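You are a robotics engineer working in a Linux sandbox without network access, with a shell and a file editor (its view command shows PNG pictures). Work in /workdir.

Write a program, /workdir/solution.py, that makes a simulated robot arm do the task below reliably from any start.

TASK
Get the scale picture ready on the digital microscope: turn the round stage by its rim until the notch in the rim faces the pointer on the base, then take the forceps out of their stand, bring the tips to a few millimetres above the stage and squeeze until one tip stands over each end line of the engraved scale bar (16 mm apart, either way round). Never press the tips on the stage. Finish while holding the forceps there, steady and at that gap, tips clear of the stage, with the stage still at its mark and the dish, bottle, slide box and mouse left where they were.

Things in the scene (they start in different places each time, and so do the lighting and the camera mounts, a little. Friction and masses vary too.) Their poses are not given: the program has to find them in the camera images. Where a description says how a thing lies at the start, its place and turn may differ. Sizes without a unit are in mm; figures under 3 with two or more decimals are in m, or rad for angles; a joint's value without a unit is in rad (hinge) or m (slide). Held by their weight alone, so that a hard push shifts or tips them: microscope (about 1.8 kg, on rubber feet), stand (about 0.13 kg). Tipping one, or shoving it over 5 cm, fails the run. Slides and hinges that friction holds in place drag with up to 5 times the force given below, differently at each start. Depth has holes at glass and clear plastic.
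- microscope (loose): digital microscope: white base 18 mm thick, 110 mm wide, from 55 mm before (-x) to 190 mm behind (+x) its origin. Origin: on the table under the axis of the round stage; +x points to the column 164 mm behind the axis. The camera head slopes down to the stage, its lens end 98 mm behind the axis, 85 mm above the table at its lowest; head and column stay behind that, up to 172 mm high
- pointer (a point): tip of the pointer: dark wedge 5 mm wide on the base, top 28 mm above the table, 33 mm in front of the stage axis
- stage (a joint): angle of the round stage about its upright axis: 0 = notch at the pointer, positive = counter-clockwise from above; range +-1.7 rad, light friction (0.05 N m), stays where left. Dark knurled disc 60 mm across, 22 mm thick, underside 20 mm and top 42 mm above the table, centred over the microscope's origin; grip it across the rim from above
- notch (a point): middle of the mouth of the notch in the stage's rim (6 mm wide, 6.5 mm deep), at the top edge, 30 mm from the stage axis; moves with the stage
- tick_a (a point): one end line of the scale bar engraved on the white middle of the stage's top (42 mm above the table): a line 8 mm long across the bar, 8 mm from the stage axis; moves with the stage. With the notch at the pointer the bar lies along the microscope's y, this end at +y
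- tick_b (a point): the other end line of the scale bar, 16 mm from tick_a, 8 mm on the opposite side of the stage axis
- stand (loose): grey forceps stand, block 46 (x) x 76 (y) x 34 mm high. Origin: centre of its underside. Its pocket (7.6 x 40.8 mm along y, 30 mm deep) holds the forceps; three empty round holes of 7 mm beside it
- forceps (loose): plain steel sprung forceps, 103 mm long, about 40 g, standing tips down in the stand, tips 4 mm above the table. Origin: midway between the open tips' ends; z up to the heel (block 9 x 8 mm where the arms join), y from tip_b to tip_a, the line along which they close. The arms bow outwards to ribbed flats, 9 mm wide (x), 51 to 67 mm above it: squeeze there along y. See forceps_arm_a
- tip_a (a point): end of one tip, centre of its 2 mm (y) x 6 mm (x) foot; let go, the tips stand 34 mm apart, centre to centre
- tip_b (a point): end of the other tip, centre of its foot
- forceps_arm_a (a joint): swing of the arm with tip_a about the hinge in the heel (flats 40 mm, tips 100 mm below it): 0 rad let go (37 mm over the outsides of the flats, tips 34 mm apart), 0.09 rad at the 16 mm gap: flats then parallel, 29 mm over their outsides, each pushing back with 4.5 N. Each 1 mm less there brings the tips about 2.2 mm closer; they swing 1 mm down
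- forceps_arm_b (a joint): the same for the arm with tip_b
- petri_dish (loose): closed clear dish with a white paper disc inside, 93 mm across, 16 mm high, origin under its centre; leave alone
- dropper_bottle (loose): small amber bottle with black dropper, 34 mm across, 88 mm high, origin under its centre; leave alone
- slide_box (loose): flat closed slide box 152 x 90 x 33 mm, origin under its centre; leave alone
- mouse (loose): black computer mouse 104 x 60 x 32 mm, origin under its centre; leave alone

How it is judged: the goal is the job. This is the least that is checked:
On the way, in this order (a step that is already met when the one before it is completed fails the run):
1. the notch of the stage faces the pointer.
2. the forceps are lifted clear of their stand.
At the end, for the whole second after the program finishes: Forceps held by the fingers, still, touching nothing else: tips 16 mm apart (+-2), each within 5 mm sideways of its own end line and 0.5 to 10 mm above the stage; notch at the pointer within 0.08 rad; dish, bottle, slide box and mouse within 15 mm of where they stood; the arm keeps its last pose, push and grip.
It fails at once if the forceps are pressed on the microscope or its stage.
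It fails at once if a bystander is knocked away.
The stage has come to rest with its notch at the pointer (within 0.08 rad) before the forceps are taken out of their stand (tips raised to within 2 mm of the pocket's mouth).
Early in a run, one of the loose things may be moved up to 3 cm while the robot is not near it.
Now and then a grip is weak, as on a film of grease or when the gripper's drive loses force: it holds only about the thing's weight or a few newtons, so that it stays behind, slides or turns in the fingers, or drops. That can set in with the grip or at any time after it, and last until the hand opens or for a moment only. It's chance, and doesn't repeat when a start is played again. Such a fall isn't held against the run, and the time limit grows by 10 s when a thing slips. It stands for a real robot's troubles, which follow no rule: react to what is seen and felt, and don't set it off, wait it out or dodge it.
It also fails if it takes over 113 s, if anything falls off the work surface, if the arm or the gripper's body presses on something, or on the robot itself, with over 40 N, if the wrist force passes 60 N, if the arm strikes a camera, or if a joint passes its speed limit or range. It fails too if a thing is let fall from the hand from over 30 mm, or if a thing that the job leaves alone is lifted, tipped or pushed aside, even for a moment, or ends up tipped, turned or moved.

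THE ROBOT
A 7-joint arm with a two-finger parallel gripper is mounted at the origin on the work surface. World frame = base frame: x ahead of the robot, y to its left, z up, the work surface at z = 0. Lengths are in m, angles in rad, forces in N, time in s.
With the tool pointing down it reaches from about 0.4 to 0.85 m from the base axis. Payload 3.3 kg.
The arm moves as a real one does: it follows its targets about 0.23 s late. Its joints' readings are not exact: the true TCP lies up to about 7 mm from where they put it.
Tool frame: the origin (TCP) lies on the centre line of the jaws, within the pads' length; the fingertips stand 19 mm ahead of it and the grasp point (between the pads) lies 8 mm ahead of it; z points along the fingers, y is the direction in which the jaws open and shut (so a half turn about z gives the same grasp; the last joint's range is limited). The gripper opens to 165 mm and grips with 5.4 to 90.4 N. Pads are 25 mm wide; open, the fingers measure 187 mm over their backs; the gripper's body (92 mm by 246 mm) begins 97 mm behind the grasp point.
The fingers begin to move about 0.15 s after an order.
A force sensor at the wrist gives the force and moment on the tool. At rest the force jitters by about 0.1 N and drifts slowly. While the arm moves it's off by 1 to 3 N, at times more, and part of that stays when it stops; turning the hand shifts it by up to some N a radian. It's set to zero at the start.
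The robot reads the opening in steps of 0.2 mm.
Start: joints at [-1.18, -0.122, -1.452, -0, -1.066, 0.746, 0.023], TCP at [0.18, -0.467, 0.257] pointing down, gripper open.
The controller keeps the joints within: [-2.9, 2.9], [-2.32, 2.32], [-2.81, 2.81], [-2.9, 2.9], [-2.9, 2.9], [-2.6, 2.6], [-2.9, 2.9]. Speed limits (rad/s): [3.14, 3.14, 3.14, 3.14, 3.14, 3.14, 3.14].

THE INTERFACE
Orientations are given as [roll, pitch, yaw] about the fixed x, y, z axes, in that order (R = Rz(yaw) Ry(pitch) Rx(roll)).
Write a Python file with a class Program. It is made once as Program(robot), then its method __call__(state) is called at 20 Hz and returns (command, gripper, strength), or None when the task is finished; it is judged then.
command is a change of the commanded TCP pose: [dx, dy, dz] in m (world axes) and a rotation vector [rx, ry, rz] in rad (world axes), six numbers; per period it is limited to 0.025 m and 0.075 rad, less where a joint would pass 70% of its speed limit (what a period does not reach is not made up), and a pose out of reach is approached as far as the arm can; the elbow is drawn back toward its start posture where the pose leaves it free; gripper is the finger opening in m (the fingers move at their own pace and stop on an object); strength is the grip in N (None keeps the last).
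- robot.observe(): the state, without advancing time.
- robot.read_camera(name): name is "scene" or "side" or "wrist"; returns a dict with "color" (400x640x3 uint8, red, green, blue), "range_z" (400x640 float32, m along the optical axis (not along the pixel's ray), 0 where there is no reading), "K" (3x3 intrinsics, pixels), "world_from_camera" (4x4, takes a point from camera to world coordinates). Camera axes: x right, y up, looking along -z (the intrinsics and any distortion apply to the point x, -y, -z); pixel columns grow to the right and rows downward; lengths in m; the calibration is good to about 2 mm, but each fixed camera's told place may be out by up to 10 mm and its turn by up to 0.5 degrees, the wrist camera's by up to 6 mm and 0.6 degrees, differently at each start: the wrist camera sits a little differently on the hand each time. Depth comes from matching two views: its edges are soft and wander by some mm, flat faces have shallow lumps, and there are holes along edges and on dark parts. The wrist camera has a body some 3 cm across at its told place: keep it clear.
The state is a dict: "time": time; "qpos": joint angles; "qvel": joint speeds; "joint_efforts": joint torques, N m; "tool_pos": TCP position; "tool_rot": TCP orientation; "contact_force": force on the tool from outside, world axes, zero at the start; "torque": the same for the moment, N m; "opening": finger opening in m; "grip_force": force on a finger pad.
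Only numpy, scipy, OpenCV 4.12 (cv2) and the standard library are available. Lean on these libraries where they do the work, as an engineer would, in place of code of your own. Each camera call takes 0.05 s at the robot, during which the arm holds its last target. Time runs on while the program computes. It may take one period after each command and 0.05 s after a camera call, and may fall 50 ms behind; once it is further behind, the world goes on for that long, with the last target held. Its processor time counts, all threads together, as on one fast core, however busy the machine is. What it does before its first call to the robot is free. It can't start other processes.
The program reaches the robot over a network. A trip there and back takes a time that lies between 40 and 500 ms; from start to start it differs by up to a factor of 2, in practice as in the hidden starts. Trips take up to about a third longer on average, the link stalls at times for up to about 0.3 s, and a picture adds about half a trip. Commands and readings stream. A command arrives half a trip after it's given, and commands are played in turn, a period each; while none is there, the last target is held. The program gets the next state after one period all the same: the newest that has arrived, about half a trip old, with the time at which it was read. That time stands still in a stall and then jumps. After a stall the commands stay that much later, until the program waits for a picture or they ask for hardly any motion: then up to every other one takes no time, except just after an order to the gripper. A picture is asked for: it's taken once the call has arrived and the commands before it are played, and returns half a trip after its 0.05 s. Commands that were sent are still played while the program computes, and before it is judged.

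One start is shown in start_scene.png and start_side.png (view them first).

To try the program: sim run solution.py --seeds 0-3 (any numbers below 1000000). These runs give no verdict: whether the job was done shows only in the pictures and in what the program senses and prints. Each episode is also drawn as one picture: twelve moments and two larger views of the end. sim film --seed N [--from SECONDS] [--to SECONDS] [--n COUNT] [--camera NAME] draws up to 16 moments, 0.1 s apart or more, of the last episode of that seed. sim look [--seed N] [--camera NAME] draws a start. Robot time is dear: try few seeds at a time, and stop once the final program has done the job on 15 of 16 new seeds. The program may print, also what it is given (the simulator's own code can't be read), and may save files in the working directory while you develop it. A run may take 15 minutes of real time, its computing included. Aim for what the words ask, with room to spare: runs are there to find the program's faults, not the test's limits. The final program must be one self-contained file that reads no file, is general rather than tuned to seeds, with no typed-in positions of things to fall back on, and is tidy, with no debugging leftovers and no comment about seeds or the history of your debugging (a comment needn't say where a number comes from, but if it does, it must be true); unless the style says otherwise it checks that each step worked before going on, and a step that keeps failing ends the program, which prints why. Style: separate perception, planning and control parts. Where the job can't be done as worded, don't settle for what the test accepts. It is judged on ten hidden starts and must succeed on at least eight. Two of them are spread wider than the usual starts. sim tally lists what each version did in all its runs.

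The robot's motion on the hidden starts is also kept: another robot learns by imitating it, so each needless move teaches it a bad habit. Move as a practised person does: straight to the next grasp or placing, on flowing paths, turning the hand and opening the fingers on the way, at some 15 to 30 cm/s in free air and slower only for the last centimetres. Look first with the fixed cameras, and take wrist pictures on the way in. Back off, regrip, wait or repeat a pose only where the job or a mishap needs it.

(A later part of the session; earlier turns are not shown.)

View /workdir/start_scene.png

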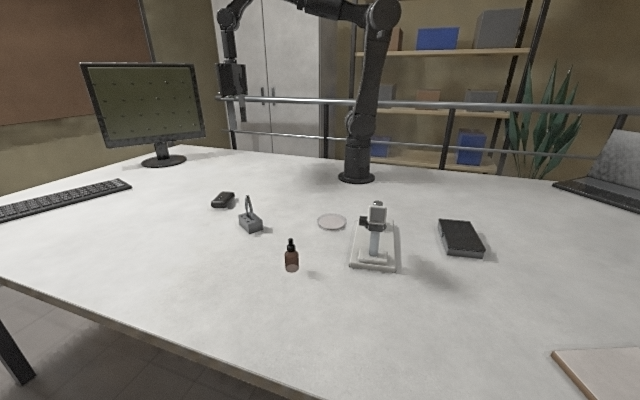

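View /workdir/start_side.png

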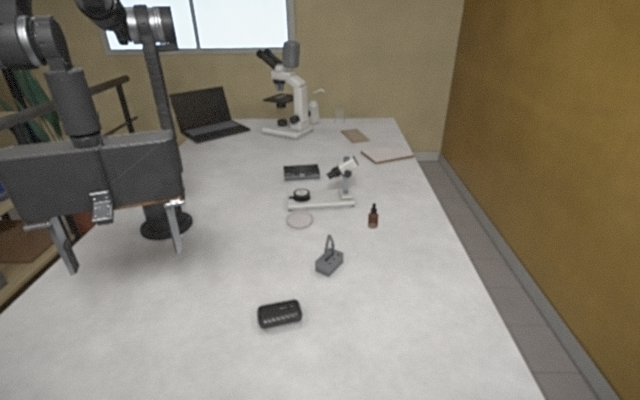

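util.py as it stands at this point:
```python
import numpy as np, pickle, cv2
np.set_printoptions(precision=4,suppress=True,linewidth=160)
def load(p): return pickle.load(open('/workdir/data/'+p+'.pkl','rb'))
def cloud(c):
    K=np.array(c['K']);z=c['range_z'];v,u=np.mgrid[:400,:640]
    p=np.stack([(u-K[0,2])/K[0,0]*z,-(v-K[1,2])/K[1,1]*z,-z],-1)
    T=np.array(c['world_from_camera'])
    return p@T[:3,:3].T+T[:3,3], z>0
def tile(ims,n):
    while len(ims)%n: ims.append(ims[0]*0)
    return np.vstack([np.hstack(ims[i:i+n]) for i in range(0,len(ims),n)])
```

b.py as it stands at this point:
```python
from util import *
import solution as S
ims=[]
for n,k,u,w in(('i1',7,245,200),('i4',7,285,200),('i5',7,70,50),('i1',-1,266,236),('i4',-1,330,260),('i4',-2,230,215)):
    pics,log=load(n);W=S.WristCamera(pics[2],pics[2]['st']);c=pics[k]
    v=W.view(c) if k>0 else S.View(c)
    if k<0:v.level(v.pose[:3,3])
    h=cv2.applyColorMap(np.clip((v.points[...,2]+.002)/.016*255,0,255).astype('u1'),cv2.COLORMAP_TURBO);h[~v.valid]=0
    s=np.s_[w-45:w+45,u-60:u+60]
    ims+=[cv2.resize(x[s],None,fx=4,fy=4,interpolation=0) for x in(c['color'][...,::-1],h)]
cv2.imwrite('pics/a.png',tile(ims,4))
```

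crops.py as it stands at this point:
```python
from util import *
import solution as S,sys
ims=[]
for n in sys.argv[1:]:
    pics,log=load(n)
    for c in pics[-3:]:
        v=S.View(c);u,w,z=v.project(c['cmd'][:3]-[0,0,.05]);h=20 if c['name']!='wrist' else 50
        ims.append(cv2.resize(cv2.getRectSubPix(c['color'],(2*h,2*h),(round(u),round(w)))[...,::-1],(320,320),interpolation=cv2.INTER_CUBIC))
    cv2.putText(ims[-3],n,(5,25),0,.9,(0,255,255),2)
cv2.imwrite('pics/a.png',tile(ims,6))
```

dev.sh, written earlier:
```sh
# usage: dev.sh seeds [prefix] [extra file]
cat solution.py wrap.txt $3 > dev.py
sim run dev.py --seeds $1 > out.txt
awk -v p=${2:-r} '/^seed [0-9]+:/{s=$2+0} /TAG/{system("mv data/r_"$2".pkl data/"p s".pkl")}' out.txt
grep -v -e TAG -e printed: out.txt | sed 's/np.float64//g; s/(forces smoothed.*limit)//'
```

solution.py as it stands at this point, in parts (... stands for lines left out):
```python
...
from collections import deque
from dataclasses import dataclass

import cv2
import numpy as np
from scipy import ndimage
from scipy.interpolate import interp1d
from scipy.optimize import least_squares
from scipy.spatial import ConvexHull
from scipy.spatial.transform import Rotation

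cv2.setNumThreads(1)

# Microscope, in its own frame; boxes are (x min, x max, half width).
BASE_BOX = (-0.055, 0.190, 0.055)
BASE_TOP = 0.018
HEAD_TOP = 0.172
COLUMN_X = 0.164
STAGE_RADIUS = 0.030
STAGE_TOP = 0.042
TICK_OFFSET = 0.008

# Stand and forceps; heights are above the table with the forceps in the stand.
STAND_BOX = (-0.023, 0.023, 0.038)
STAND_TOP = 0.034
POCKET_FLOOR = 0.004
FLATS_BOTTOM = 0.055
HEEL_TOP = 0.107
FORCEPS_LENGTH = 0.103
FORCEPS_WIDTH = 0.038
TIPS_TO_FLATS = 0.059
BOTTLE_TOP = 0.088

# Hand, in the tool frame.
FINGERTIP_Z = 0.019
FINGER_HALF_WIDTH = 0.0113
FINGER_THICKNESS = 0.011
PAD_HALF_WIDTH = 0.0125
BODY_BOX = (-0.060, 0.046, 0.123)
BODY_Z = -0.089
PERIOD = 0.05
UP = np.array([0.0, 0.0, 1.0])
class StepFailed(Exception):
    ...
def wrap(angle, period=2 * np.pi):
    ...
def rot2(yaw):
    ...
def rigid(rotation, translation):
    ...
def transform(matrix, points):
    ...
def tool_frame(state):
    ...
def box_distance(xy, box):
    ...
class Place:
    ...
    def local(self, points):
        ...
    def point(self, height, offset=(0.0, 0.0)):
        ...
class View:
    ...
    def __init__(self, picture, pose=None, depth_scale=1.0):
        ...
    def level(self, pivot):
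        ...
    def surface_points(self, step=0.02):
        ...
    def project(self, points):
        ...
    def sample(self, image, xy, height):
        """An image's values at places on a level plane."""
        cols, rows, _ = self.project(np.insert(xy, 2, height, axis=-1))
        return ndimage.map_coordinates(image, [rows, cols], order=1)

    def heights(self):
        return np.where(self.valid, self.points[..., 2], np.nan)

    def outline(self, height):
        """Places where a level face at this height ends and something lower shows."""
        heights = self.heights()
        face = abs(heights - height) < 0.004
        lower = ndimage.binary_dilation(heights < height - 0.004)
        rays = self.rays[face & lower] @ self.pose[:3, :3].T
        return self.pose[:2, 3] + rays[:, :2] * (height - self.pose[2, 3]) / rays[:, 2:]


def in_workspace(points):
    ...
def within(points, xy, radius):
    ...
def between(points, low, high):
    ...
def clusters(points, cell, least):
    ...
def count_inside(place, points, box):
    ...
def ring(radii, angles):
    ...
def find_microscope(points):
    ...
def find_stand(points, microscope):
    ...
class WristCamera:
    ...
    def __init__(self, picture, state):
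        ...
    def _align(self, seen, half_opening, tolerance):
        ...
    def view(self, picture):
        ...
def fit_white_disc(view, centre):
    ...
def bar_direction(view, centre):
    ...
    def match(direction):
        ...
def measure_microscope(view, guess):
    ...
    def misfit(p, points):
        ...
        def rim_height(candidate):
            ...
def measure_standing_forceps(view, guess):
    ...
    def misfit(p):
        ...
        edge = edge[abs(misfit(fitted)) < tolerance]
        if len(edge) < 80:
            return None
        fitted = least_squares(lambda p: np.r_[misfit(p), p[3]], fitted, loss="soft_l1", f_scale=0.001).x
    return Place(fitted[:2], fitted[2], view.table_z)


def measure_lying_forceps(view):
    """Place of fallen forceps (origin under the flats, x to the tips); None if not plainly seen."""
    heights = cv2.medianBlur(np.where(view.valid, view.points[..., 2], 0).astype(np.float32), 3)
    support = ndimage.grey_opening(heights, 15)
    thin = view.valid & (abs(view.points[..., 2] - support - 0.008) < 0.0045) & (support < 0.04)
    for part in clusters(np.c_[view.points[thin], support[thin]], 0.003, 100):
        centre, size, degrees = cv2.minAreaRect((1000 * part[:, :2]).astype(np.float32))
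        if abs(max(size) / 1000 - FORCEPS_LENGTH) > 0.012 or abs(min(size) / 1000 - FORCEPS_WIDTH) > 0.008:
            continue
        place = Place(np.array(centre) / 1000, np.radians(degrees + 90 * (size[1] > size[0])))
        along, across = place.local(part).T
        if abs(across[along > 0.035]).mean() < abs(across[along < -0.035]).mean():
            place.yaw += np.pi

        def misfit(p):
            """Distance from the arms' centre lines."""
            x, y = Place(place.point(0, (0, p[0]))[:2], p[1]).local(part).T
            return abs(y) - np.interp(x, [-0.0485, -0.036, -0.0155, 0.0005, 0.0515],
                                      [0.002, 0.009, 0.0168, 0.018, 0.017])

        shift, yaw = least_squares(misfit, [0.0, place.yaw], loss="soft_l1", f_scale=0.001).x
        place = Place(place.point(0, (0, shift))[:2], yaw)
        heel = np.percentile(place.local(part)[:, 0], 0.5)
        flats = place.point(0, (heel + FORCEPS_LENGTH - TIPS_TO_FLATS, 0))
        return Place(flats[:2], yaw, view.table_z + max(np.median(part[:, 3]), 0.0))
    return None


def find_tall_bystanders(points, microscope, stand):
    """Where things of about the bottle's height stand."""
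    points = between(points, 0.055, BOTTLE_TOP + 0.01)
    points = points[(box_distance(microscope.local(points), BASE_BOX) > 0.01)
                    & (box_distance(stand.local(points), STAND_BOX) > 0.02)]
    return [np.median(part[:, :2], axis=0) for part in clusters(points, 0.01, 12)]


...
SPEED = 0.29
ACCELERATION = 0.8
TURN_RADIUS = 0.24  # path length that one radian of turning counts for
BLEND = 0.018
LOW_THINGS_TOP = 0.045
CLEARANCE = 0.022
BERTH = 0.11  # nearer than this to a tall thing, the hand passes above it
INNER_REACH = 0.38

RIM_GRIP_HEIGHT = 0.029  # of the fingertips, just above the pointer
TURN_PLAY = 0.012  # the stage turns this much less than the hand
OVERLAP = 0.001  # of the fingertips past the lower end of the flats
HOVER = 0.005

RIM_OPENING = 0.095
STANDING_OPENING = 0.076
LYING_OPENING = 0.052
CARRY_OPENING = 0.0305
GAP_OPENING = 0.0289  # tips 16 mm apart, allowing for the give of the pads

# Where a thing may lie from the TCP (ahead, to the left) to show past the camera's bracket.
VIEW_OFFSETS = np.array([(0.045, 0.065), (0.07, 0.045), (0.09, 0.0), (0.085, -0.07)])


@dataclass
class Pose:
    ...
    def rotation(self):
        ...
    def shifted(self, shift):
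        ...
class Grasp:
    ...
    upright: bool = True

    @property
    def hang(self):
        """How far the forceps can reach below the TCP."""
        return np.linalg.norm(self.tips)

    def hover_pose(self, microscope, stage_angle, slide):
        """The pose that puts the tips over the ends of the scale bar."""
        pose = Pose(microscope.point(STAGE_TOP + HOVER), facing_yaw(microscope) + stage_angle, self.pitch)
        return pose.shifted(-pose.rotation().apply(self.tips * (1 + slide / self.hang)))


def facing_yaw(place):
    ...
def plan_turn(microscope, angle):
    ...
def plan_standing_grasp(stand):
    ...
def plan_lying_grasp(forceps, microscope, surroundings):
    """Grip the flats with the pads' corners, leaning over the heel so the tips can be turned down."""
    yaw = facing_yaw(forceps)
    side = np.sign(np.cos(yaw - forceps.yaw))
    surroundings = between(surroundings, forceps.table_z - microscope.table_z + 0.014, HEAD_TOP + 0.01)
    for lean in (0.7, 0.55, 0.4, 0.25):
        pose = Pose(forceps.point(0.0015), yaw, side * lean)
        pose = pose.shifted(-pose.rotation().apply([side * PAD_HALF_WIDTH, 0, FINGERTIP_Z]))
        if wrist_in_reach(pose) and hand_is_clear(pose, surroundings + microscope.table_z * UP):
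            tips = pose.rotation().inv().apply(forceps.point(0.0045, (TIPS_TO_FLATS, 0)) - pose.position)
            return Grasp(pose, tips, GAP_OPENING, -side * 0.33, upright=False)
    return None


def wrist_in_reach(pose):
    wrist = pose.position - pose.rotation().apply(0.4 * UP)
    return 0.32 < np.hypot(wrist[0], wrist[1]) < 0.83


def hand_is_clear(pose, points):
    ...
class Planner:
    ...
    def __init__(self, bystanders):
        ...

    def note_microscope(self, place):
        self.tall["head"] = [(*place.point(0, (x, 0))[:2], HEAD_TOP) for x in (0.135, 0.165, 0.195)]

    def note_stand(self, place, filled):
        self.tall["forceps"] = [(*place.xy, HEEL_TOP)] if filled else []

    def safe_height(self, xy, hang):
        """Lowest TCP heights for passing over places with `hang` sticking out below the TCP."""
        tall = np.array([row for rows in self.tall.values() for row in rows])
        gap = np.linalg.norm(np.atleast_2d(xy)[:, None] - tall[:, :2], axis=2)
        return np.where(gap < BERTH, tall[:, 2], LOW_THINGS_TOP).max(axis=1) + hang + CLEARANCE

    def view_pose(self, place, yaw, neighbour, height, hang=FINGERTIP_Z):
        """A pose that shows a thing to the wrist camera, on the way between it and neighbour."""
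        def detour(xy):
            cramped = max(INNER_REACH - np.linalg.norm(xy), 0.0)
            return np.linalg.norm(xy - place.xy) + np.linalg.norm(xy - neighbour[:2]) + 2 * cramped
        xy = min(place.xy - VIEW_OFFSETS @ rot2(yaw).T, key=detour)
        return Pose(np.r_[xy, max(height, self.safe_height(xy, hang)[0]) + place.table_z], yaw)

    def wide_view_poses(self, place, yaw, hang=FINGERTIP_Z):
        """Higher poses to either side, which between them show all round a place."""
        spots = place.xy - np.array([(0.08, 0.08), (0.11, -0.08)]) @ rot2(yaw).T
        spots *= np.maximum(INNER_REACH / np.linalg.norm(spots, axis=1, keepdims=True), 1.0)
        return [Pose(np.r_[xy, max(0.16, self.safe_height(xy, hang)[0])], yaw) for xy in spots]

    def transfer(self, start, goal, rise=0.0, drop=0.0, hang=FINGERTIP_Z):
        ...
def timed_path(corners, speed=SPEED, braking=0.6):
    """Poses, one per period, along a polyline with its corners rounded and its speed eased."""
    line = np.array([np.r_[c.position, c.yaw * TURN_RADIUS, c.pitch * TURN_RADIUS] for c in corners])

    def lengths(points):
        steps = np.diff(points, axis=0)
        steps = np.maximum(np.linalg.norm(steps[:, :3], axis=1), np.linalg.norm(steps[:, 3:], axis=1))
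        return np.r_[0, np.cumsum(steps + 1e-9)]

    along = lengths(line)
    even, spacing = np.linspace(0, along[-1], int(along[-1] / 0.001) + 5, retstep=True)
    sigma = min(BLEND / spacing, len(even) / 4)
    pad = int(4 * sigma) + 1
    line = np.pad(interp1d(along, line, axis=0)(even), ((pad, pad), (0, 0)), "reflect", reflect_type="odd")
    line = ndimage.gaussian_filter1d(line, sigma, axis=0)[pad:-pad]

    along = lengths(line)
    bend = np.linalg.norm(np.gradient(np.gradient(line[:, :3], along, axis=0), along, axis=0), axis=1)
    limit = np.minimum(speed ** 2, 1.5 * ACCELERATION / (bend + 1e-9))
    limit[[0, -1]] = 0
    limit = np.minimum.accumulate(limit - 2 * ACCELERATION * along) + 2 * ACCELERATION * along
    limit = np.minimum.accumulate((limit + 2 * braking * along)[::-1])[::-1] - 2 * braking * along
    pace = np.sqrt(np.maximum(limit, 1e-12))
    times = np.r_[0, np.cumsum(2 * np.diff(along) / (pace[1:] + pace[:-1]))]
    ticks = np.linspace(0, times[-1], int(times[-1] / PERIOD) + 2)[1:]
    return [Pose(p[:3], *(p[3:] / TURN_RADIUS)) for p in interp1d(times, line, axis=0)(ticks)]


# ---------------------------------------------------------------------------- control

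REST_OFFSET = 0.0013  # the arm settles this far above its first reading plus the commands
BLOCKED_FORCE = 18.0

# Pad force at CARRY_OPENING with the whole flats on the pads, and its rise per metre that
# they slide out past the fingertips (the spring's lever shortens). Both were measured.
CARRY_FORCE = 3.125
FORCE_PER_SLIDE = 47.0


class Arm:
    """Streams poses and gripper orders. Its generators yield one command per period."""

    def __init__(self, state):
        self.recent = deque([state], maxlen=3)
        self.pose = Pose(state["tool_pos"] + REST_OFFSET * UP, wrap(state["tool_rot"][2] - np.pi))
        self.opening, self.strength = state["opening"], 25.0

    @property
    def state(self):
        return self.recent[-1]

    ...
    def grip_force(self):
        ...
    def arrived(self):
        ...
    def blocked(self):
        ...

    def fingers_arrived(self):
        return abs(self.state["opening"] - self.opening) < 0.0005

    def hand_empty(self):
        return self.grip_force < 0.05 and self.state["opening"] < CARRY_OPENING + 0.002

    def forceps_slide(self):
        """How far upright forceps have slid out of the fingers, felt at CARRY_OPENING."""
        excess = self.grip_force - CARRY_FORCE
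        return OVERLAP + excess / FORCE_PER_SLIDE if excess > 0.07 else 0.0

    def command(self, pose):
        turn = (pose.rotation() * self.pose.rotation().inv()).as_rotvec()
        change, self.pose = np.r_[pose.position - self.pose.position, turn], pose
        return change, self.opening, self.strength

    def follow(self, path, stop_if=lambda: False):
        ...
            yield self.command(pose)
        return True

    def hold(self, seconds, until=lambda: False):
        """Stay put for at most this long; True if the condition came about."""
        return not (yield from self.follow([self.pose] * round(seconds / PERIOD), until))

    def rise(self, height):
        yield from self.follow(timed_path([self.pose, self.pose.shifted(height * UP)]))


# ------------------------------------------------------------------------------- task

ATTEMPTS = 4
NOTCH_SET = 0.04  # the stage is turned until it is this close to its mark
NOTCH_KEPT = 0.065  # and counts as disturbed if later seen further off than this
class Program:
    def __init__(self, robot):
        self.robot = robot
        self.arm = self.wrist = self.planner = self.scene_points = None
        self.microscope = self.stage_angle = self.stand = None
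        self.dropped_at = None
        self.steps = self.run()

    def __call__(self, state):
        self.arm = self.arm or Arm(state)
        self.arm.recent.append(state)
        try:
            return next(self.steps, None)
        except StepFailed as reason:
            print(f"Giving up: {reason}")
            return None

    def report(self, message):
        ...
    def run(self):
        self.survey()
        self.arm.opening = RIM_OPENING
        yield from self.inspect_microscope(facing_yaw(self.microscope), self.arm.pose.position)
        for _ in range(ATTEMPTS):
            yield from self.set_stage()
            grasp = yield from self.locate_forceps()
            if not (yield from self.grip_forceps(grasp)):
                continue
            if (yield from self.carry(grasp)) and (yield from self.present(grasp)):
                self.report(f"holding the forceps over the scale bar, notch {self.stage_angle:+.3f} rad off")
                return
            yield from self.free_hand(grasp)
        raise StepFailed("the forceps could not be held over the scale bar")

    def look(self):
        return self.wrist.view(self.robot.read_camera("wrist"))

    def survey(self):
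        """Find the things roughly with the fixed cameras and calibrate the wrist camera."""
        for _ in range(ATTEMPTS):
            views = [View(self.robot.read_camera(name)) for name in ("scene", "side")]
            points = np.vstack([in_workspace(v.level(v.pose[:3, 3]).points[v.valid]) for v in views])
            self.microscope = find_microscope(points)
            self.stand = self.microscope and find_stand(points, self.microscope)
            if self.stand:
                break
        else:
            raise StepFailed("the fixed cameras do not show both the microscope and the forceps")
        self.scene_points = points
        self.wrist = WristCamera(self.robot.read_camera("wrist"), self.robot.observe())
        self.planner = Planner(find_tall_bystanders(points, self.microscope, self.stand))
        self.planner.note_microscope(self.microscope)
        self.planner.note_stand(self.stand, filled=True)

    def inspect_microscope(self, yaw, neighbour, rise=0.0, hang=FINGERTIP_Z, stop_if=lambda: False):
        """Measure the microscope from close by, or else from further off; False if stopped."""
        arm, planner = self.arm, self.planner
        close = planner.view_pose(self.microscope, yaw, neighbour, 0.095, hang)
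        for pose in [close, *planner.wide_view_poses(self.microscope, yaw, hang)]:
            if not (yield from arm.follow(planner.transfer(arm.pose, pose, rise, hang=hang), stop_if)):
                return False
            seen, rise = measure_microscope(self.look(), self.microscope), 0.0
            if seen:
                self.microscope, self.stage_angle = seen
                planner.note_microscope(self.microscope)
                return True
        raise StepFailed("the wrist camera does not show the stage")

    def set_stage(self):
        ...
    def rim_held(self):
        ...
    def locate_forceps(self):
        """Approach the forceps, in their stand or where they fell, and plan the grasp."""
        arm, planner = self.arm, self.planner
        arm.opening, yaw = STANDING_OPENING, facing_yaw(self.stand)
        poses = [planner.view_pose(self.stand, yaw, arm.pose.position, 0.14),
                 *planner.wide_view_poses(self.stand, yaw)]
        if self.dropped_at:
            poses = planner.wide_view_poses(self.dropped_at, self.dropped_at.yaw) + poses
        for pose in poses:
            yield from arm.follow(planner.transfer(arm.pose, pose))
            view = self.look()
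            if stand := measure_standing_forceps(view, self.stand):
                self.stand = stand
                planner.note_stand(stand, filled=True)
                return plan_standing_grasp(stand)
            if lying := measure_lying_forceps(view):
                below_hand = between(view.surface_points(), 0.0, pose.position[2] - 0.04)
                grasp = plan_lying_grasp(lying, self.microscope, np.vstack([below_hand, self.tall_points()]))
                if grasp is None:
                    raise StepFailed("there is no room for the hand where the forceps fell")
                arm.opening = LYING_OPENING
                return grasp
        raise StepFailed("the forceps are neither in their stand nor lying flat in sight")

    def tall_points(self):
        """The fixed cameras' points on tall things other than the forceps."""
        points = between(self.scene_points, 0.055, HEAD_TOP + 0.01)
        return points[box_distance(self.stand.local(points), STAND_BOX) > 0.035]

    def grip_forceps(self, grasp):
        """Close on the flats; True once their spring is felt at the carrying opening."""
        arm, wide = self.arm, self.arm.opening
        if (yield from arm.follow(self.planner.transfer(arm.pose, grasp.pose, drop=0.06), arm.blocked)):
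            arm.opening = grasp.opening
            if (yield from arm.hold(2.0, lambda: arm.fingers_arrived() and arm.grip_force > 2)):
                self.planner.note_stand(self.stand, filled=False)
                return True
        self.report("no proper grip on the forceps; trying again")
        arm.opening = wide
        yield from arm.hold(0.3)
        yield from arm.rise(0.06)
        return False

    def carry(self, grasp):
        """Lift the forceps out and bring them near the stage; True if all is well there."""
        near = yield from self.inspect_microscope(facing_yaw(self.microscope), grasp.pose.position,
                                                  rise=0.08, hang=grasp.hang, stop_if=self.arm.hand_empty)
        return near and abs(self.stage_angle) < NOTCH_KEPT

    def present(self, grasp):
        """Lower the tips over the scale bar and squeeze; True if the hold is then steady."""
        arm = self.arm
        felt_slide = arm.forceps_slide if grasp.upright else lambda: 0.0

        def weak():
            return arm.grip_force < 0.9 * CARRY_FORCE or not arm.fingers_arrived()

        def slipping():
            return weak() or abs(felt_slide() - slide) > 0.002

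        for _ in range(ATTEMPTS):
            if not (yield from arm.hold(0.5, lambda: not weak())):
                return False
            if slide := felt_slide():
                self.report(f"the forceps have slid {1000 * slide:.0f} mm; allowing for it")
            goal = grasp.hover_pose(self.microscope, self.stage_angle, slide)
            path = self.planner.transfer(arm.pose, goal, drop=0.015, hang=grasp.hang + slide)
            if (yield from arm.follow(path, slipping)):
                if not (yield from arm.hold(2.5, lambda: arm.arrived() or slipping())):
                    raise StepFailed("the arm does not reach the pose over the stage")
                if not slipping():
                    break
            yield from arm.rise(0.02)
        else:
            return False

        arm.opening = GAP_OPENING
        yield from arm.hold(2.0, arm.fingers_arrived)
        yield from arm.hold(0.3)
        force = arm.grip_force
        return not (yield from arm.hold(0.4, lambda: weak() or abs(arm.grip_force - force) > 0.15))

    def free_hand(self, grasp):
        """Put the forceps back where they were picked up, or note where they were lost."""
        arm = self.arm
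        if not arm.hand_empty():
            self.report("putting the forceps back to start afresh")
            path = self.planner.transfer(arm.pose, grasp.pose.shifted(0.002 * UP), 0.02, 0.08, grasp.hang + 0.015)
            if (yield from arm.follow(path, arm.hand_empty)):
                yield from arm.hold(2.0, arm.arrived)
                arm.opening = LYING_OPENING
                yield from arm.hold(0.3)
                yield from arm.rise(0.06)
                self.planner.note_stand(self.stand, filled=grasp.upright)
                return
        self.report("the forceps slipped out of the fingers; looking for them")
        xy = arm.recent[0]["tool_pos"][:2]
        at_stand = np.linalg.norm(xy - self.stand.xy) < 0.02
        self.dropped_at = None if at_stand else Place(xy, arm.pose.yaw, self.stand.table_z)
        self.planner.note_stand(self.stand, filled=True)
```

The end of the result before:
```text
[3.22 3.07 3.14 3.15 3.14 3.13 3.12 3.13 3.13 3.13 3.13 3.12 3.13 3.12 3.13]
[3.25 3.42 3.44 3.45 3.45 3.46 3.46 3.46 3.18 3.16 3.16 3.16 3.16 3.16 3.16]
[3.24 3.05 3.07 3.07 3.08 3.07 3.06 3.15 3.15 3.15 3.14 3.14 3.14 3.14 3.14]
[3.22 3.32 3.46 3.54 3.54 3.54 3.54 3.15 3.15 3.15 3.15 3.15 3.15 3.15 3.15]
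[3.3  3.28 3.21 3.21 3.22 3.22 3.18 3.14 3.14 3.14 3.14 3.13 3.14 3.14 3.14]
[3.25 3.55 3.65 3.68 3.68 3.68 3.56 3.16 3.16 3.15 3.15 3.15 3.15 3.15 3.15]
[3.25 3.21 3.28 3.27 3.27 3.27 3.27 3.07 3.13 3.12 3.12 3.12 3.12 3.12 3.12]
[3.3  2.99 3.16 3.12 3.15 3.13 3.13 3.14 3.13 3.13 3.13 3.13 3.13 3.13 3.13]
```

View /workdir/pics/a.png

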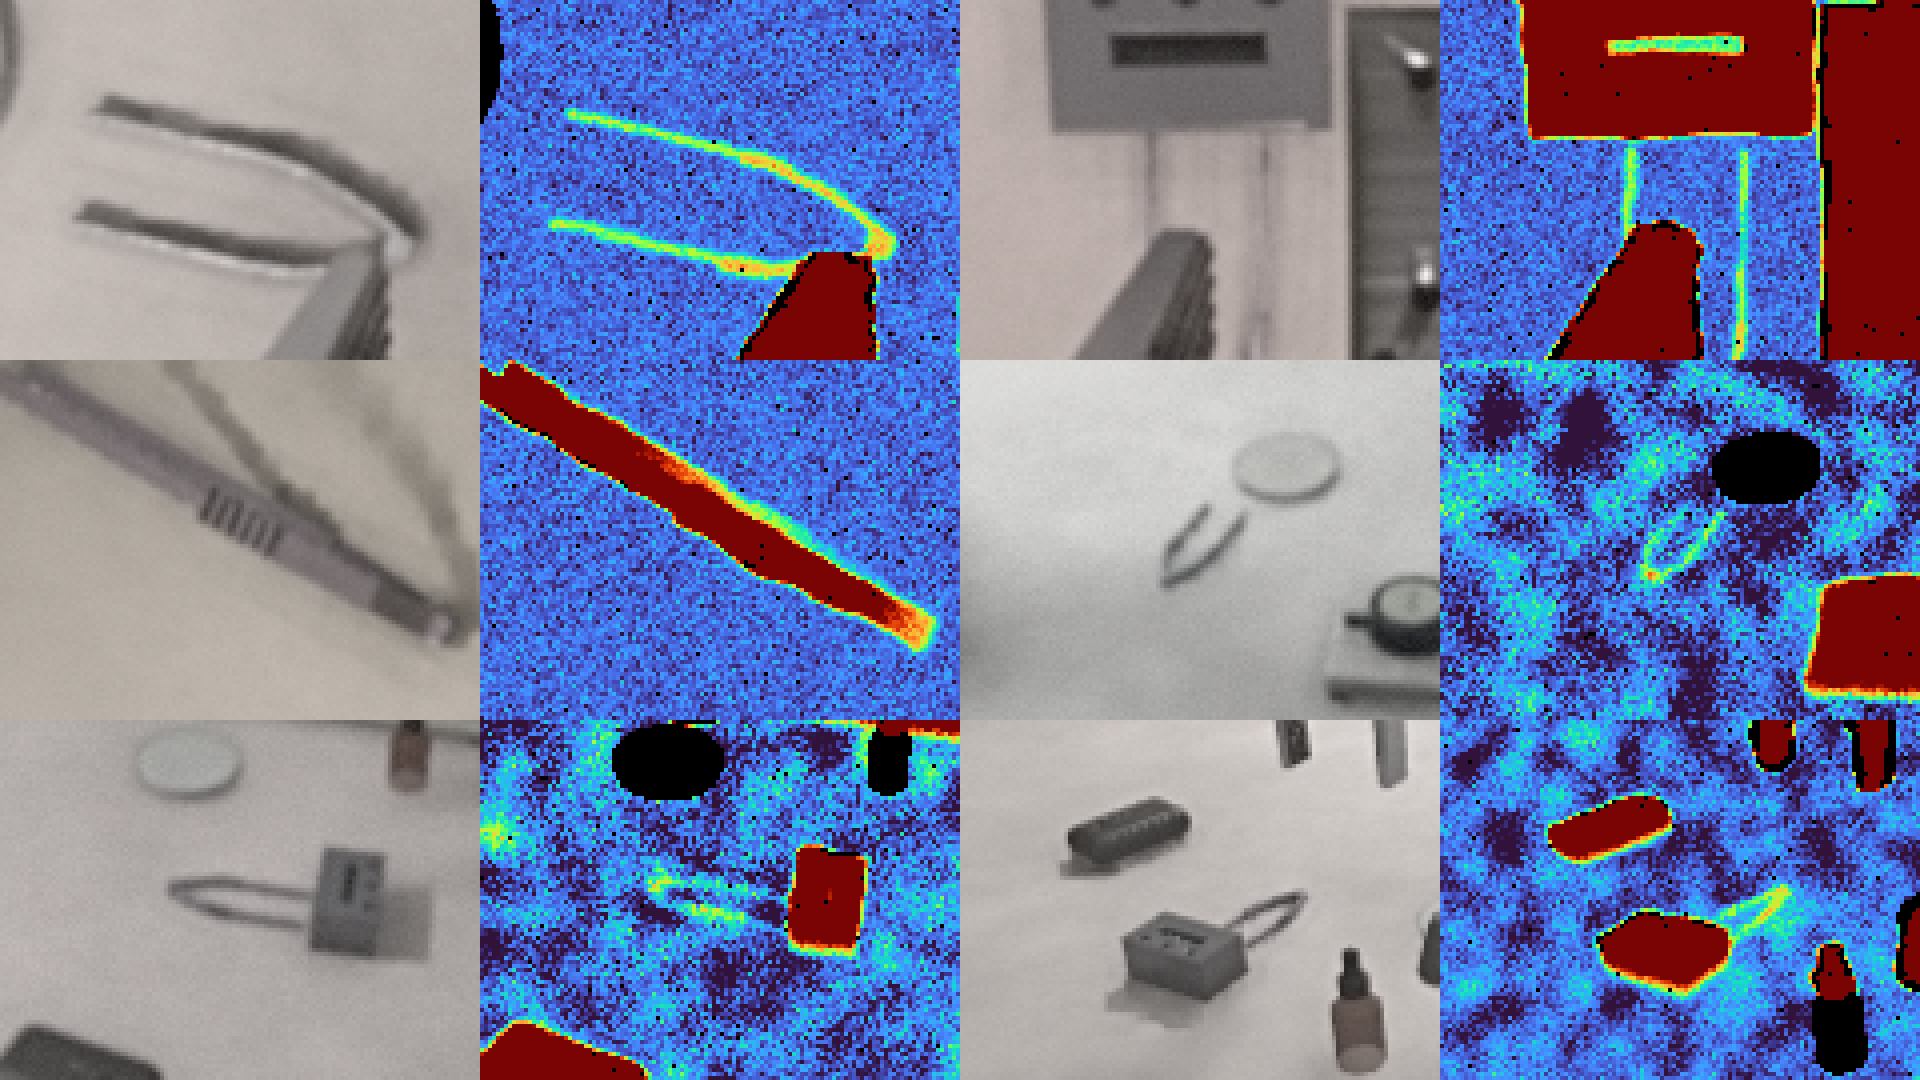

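```bash
cd /workdir; cp solution.py v2.py; cat > ed.py <<'E'
s=open('/workdir/solution.py').read()
def rep(a,b):
    global s
    assert s.count(a)==1,a
    s=s.replace(a,b)
def cut(a,b,new):
    global s
    i=s.index(a);j=s.index(b,i) if b else len(s);s=s[:i]+new+s[j:]
def save(): open('/workdir/solution.py','w').write(s)
E
python3 - <<'E'
from ed import *
rep("import ConvexHull","import ConvexHull, KDTree")
rep("FORCEPS_WIDTH = 0.038\n","")
rep("TIPS_TO_FLATS = 0.059\n","TIPS_TO_FLATS = 0.059\nARM_LINE = ([-0.042, -0.028, -0.008, 0.008, 0.059],  # along, from the flats towards the tips\n            [0.002, 0.009, 0.0165, 0.018, 0.017])  # and across, let go\n")
cut("def measure_lying_forceps","def find_tall_bystanders",'''def measure_fallen_forceps(view, stand):
    """Place (origin under the flats, x to the tips) and posture of fallen forceps, or None.

    The posture is "flat", "on edge", or "unclear" when they are seen only in part.
    """
    heights = view.filled_heights()
    support = ndimage.grey_opening(cv2.medianBlur(heights, 3), 15)
    floor = np.where(support > BASE_TOP / 2, BASE_TOP, 0.0)
    thin = view.valid & (abs(support - floor) < 0.002) & (heights > floor + 0.003) & (heights < 0.07)
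    thin &= box_distance(stand.local(view.points), STAND_BOX) > 0.003
    thin &= ~ndimage.binary_dilation(support > floor + 0.005, iterations=3)
    parts = [part for part in clusters(np.c_[view.points[thin], floor[thin]], 0.003, 60)
             if 0.04 < np.hypot(*np.ptp(part[:, :2], axis=0)) < 0.13]
    if not parts:
        return None
    part = max(parts, key=len)
    centre, level = part[:, :2].mean(axis=0), np.median(part[:, 3])
    axes = np.linalg.svd(part[:, :2] - centre, full_matrices=False)[2]
    length, width = np.ptp(part[:, :2] @ axes.T, axis=0)
    rough = Place(centre, np.arctan2(axes[0, 1], axes[0, 0]), view.table_z + level)
    if np.percentile(part[:, 2], 90) - level > 0.014:
        return rough, "on edge" if length > 0.08 and width < 0.022 else "unclear"

    along = np.linspace(ARM_LINE[0][0], ARM_LINE[0][-1], 40)
    arms = np.vstack([np.c_[along, side * np.interp(along, *ARM_LINE)] for side in (1, -1)])
    tree = KDTree(part[:, :2])

    def unseen(p):
        return tree.query(p[:2] + arms @ rot2(p[2]).T)[0]

    def misfit(p):
        x, y = Place(p[:2], p[2]).local(part).T
        return np.r_[abs(y) - np.interp(x, *ARM_LINE), unseen(p)]

    fit = min((least_squares(misfit, np.r_[centre, rough.yaw + turn], loss="soft_l1", f_scale=0.001,
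                             x_scale=[0.01, 0.01, 0.2]) for turn in (0, np.pi)), key=lambda f: f.cost)
    if np.mean(unseen(fit.x) < 0.0025) < 0.8:
        return rough, "unclear"
    return Place(fit.x[:2], fit.x[2], rough.table_z), "flat"


def find_bare_table(view):
    """Places with some 4 cm of bare table in sight all round."""
    bare = abs(cv2.medianBlur(view.filled_heights(), 5)) < 0.003
    room = cv2.distanceTransform(np.pad(bare, 1).astype(np.uint8), cv2.DIST_L2, 5)[1:-1, 1:-1]
    return view.points[::6, ::6, :2][(room * view.depth / view.K[0, 0] > 0.04)[::6, ::6]]


''')
rep("    def outline(self",'''    def filled_heights(self):
        """Heights with pinholes filled in; larger holes count as something tall."""
        heights = np.where(self.valid, self.points[..., 2], 1.0).astype(np.float32)
        return np.where(self.valid, heights, cv2.medianBlur(heights, 3))

    def outline(self''')
rep("FORCEPS_LENGTH = 0.103\n","")
rep("stage_angle, slide):","stage_angle):")
rep("self.tips * (1 + slide / self.hang)","self.tips")
rep("OVERLAP = 0.001 ","OVERLAP = 0.0015 ")
rep("def wrist_in_reach",'''def plan_nudge(forceps):
    """Start and end of a short sideways push with the shut fingers that lays the forceps flat."""
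    yaw = facing_yaw(forceps)
    side = Place(forceps.xy, yaw, forceps.table_z)
    return [Pose(side.point(0.018 + FINGERTIP_Z, (0, y)), yaw) for y in (-0.028, 0.002)]


def wrist_in_reach''')
cut("    def safe_height","    def view_pose",'''    def safe_height(self, xy, hang, berth=BERTH):
        """Lowest TCP heights for passing over places with `hang` sticking out below the TCP."""
        tall = np.array([row for rows in self.tall.values() for row in rows])
        gap = np.linalg.norm(np.atleast_2d(xy)[:, None] - tall[:, :2], axis=2)
        return np.where(gap < berth, tall[:, 2], LOW_THINGS_TOP).max(axis=1) + hang + CLEARANCE

    def resting_pose(self, start, spots, height):
        """The pose over the nearest of the spots that is within reach and clear of tall things."""
        clear = self.safe_height(spots, 0.0, berth=0.17) < BOTTLE_TOP
        spots = spots[clear & (np.linalg.norm(spots, axis=1) > INNER_REACH)]
        if len(spots) == 0:
            raise StepFailed("no bare table in sight to reseat the forceps on")
        return Pose(np.r_[spots[np.linalg.norm(spots - start.position[:2], axis=1).argmin()], height], start.yaw)

''')
rep("def wide_view_poses(self, place, yaw, hang=FINGERTIP_Z)","def wide_view_poses(self, place, yaw, height, hang=FINGERTIP_Z)")
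rep("max(0.16, self","max(height, self")
cut("# Pad force at CARRY","class Arm:",'''# Measured pad force at CARRY_OPENING with the whole flats on the pads. It rises by about 0.05 N
# for each millimetre that they slide out past the fingertips, as the spring's lever shortens.
CARRY_FORCE = 3.13
SLIDE_FORCE = 0.07


''')
cut("    def forceps_slide","    def command",'''    def grip_weak(self):
        return self.grip_force < 0.9 * CARRY_FORCE or not self.fingers_arrived()

''')
rep("        self.dropped_at = None\n","        self.last_view = self.dropped_at = None\n")
cut("        for _ in range(ATTEMPTS):\n            yield from self.set_stage()","    def survey",'''        yield from self.set_stage()
        for _ in range(ATTEMPTS):
            grasp = yield from self.locate_forceps()
            if not (yield from self.grip_forceps(grasp)):
                continue
            if (yield from self.carry(grasp)) and (yield from self.present(grasp)):
                self.report(f"holding the forceps over the scale bar, notch {self.stage_angle:+.3f} rad off")
                return
            self.note_loss()
        raise StepFailed("the forceps could not be held over the scale bar")

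    def look(self):
        self.last_view = self.wrist.view(self.robot.read_camera("wrist"))
        return self.last_view

''')
rep("wide_view_poses(self.microscope, yaw, hang)","wide_view_poses(self.microscope, yaw, 0.14, hang)")
cut("        poses = [planner.view_pose(self.stand","    def tall_points",'''        poses = [planner.view_pose(self.stand, yaw, arm.pose.position, 0.14),
                 *planner.wide_view_poses(self.stand, yaw, 0.18)]
        if self.dropped_at:
            poses[:0] = planner.wide_view_poses(self.dropped_at, self.dropped_at.yaw, 0.22)
        second_looks = 0
        while poses:
            yield from arm.follow(planner.transfer(arm.pose, poses.pop(0)))
            view = self.look()
            if stand := measure_standing_forceps(view, self.stand):
                self.stand = stand
                planner.note_stand(stand, filled=True)
                return plan_standing_grasp(stand)
            place, posture = measure_fallen_forceps(view, self.stand) or (None, None)
            if posture == "flat":
                below_hand = between(view.surface_points(), 0.0, arm.pose.position[2] - 0.05)
                grasp = plan_lying_grasp(place, self.microscope, np.vstack([below_hand, self.tall_points()]))
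                planner.note_stand(self.stand, filled=False)
                arm.opening = LYING_OPENING
                return grasp
            if place and second_looks < ATTEMPTS:
                if posture == "on edge":
                    yield from self.lay_flat(place)
                poses.insert(0, planner.wide_view_poses(place, arm.pose.yaw, 0.17)[second_looks % 2])
                second_looks += 1
        raise StepFailed("the forceps are neither in their stand nor lying flat in sight")

    def lay_flat(self, forceps):
        arm = self.arm
        self.report("the forceps lie on edge; pushing them over")
        start, end = plan_nudge(forceps)
        arm.opening = 0.002
        if (yield from arm.follow(self.planner.transfer(arm.pose, start, drop=0.05), arm.blocked)):
            yield from arm.follow(timed_path([start, end], speed=0.06), arm.blocked)
        yield from arm.rise(0.05)
        arm.opening = STANDING_OPENING

''')
rep("upright=False)\n    return None","upright=False)\n    raise StepFailed(\"there is no room for the hand where the forceps fell\")")
cut("    def carry(self",None,'''    def carry(self, grasp):
        """Lift the forceps out and bring them near the stage; False if they are lost."""
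        near = yield from self.inspect_microscope(facing_yaw(self.microscope), grasp.pose.position,
                                                  rise=0.08, hang=grasp.hang, stop_if=self.arm.hand_empty)
        if abs(self.stage_angle) > NOTCH_KEPT:
            raise StepFailed("the stage has left its mark since it was set")
        return near

    def present(self, grasp):
        """Hold the tips over the scale bar, mending a grip that slips; False if they are lost."""
        arm = self.arm
        seated_force = CARRY_FORCE if grasp.upright else arm.grip_force
        for attempt in range(ATTEMPTS):
            if (yield from self.lower_and_squeeze(grasp, seated_force)):
                return True
            yield from arm.rise(0.02)
            if arm.hand_empty():
                return False
            if not grasp.upright:
                yield from self.lay_back(grasp)
                return False
            yield from self.reseat(grasp, regrip=attempt > 0 or arm.grip_weak())
            seated_force = arm.grip_force
        raise StepFailed("the forceps keep slipping in the fingers")

    def lower_and_squeeze(self, grasp, seated_force):
        """True if the grip feels unchanged on the way down and steady once squeezed."""
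        arm = self.arm

        def slipping():
            return arm.grip_weak() or abs(arm.grip_force - seated_force) > tolerance

        tolerance = SLIDE_FORCE if grasp.upright else 3 * SLIDE_FORCE
        goal = grasp.hover_pose(self.microscope, self.stage_angle)
        yield from arm.follow(self.planner.transfer(arm.pose, goal, drop=0.015, hang=grasp.hang), slipping)
        if not (yield from arm.hold(2.5, lambda: slipping() or arm.arrived())):
            raise StepFailed("the arm does not reach the pose over the stage")
        if slipping():
            return False
        arm.opening = GAP_OPENING
        yield from arm.hold(2.0, arm.fingers_arrived)
        yield from arm.hold(0.3)
        seated_force, tolerance = arm.grip_force, 3 * SLIDE_FORCE
        return not (yield from arm.hold(0.4, slipping))

    def reseat(self, grasp, regrip):
        """Stand the tips on the table, which pushes the forceps back to their depth in the fingers."""
        arm = self.arm
        self.report("the grip feels wrong; reseating the forceps on the table")
        arm.opening = grasp.opening
        rest = self.planner.resting_pose(arm.pose, find_bare_table(self.last_view),
                                         self.last_view.table_z + grasp.hang)
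        path = self.planner.transfer(arm.pose, rest, drop=0.06, hang=grasp.hang + 0.01)
        if not (yield from arm.follow(path, arm.hand_empty)):
            return
        yield from arm.hold(0.4)
        if regrip:
            arm.opening = LOOSE_OPENING
            yield from arm.hold(0.3)
            arm.opening = grasp.opening
            yield from arm.hold(0.3)
        yield from arm.rise(LOW_THINGS_TOP + CLEARANCE)
        yield from arm.hold(1.5, lambda: arm.state["tool_pos"][2] > rest.position[2] + 0.03)

    def lay_back(self, grasp):
        """Let go of the forceps where they were picked up, to grip them afresh."""
        arm = self.arm
        path = self.planner.transfer(arm.pose, grasp.pose.shifted(0.004 * UP), drop=0.06, hang=grasp.hang)
        if (yield from arm.follow(path, arm.hand_empty)):
            yield from arm.hold(0.3)
            arm.opening = LYING_OPENING
            yield from arm.hold(0.3)
            yield from arm.rise(0.06)

    def note_loss(self):
        self.report("the forceps are out of the fingers; looking for them")
        xy = self.arm.state["tool_pos"][:2]
        at_stand = np.linalg.norm(xy - self.stand.xy) < 0.02
        self.dropped_at = None if at_stand else Place(xy, self.arm.pose.yaw)
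        self.planner.note_stand(self.stand, filled=True)
''')
rep("LYING_OPENING = 0.052\n","LYING_OPENING = 0.052\nLOOSE_OPENING = 0.044\n")
# only new readings count
rep("        self.arm.recent.append(state)\n","        self.arm.sense(state)\n")
rep("    @property\n    def state(self):",'''    def sense(self, state):
        if state["time"] > self.state["time"]:
            self.recent.append(state)

    @property
    def state(self):''')
rep("    def rise(self",'''    def wait_for_readings(self, seconds):
        """Stay put until the readings have moved on by this long, however the link stalls."""
        then = self.state["time"] + seconds
        yield from self.hold(seconds + 1.0, lambda: self.state["time"] >= then)

    def rise(self''')
rep("        yield from arm.hold(0.3)\n        seated_force,","        yield from arm.wait_for_readings(0.3)\n        seated_force,")
save()
E
cat > b.py <<'E'
from util import *
import solution as S,sys,time
for n in sys.argv[1:]:
    pics,log=load(n);W=S.WristCamera(pics[2],pics[2]['st'])
    P=np.vstack([S.in_workspace(v.level(v.pose[:3,3]).points[v.valid]) for v in map(S.View,pics[:2])]);m=S.find_microscope(P)
    s=S.measure_standing_forceps(W.view(pics[5]),S.find_stand(P,m))
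    for k,c in enumerate(pics):
        if k>2 and c['name']=='wrist': print(n,k,S.measure_fallen_forceps(W.view(c),s))
E
python3 b.py i1 i4 i5 r6 r8 r11 | grep -v None; sed -i "s/'behind',11796867/'drop3',11796867/; s/11937147:'stage'/11937147:'drop4'/" inj.txt; bash dev.sh 0-5 j inj.txt;  python3 crops.py j{0..5}
```

View /workdir/pics/a.png

```text
i1 6 (Place(xy=array([ 0.4165, -0.035 ]), yaw=np.float64(-2.3636206365043795), table_z=np.float64(0.004070359575879728)), 'unclear')
i1 7 (Place(xy=array([ 0.3491, -0.0848]), yaw=np.float64(-2.064525870222237), table_z=np.float64(0.003920015079488914)), 'unclear')
i1 9 (Place(xy=array([ 0.327 , -0.0495]), yaw=np.float64(1.2385633422920814), table_z=np.float64(0.004502591349116042)), 'unclear')
i1 10 (Place(xy=array([ 0.329 , -0.0416]), yaw=np.float64(-1.891101960888289), table_z=np.float64(0.004475734886439348)), 'unclear')
i4 7 (Place(xy=array([ 0.5294, -0.208 ]), yaw=np.float64(2.8924111320102233), table_z=np.float64(0.004683568746881223)), 'unclear')
i4 9 (Place(xy=array([ 0.5417, -0.1776]), yaw=np.float64(2.9975834646791966), table_z=np.float64(0.004520550206482676)), 'unclear')
i5 8 (Place(xy=array([ 0.6308, -0.0861]), yaw=np.float64(-2.460403645673881), table_z=np.float64(0.003975737052167527)), 'unclear')
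seed 0: ran (36.57 s, 0.4 s of it while the program computed)
  peaks : {'wrist_N': 7.31, 'joint_speed': 0.55}
    MODE drop3
    16.1 s: the forceps are out of the fingers; looking for them
    16.9 s: the forceps lie on edge; pushing them over
    33.6 s: holding the forceps over the scale bar, notch -0.008 rad off
    end 29.02 3.71 [ 0.1  0.3 -0. ]
seed 1: ran (30.68 s, 0.32 s of it while the program computed)
  peaks : {'wrist_N': 7.36, 'joint_speed': 0.68}
    MODE drop
    17.9 s: the forceps are out of the fingers; looking for them
    27.4 s: holding the forceps over the scale bar, notch -0.006 rad off
    end 29.02 3.97 [-0.3  0.2  0.3]
seed 2: ran (28.63 s, 0.21 s of it while the program computed)
  peaks : {'wrist_N': 8.44, 'joint_speed': 0.3}
    MODE slide
    19.0 s: the grip feels wrong; reseating the forceps on the table
    25.1 s: holding the forceps over the scale bar, notch -0.001 rad off
    end 29.02 4.5 [ 0.3  0.4 -0. ]
seed 3: ran (28.39 s, 0.28 s of it while the program computed)
  peaks : {'wrist_N': 7.56, 'joint_speed': 0.55}
    MODE drop4
    16.7 s: the forceps are out of the fingers; looking for them
    25.4 s: holding the forceps over the scale bar, notch +0.012 rad off
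    end 29.02 4.1 [0.3 0.1 0.2]
seed 4: ran (28.39 s, 0.23 s of it while the program computed)
  peaks : {'wrist_N': 8.33, 'joint_speed': 0.39}
    MODE drive
    18.1 s: the grip feels wrong; reseating the forceps on the table
    25.0 s: holding the forceps over the scale bar, notch -0.015 rad off
    end 29.02 4.48 [ 0.1  0.2 -0.1]
seed 5: ran (34.59 s, 0.2 s of it while the program computed)
  peaks : {'wrist_N': 6.76, 'joint_speed': 0.36}
    MODE drop2
    20.2 s: the forceps are out of the fingers; looking for them
    31.0 s: holding the forceps over the scale bar, notch -0.010 rad off
    end 29.02 3.84 [0.4 0.1 0. ]
seed 0 drawn, picture: /workdir/pics/film_42_0.png
seed 1 drawn, picture: /workdir/pics/film_42_1.png
seed 2 drawn, picture: /workdir/pics/film_42_2.png
seed 3 drawn, picture: /workdir/pics/film_42_3.png
seed 4 drawn, picture: /workdir/pics/film_42_4.png
seed 5 drawn, picture: /workdir/pics/film_42_5.png
6 run
```

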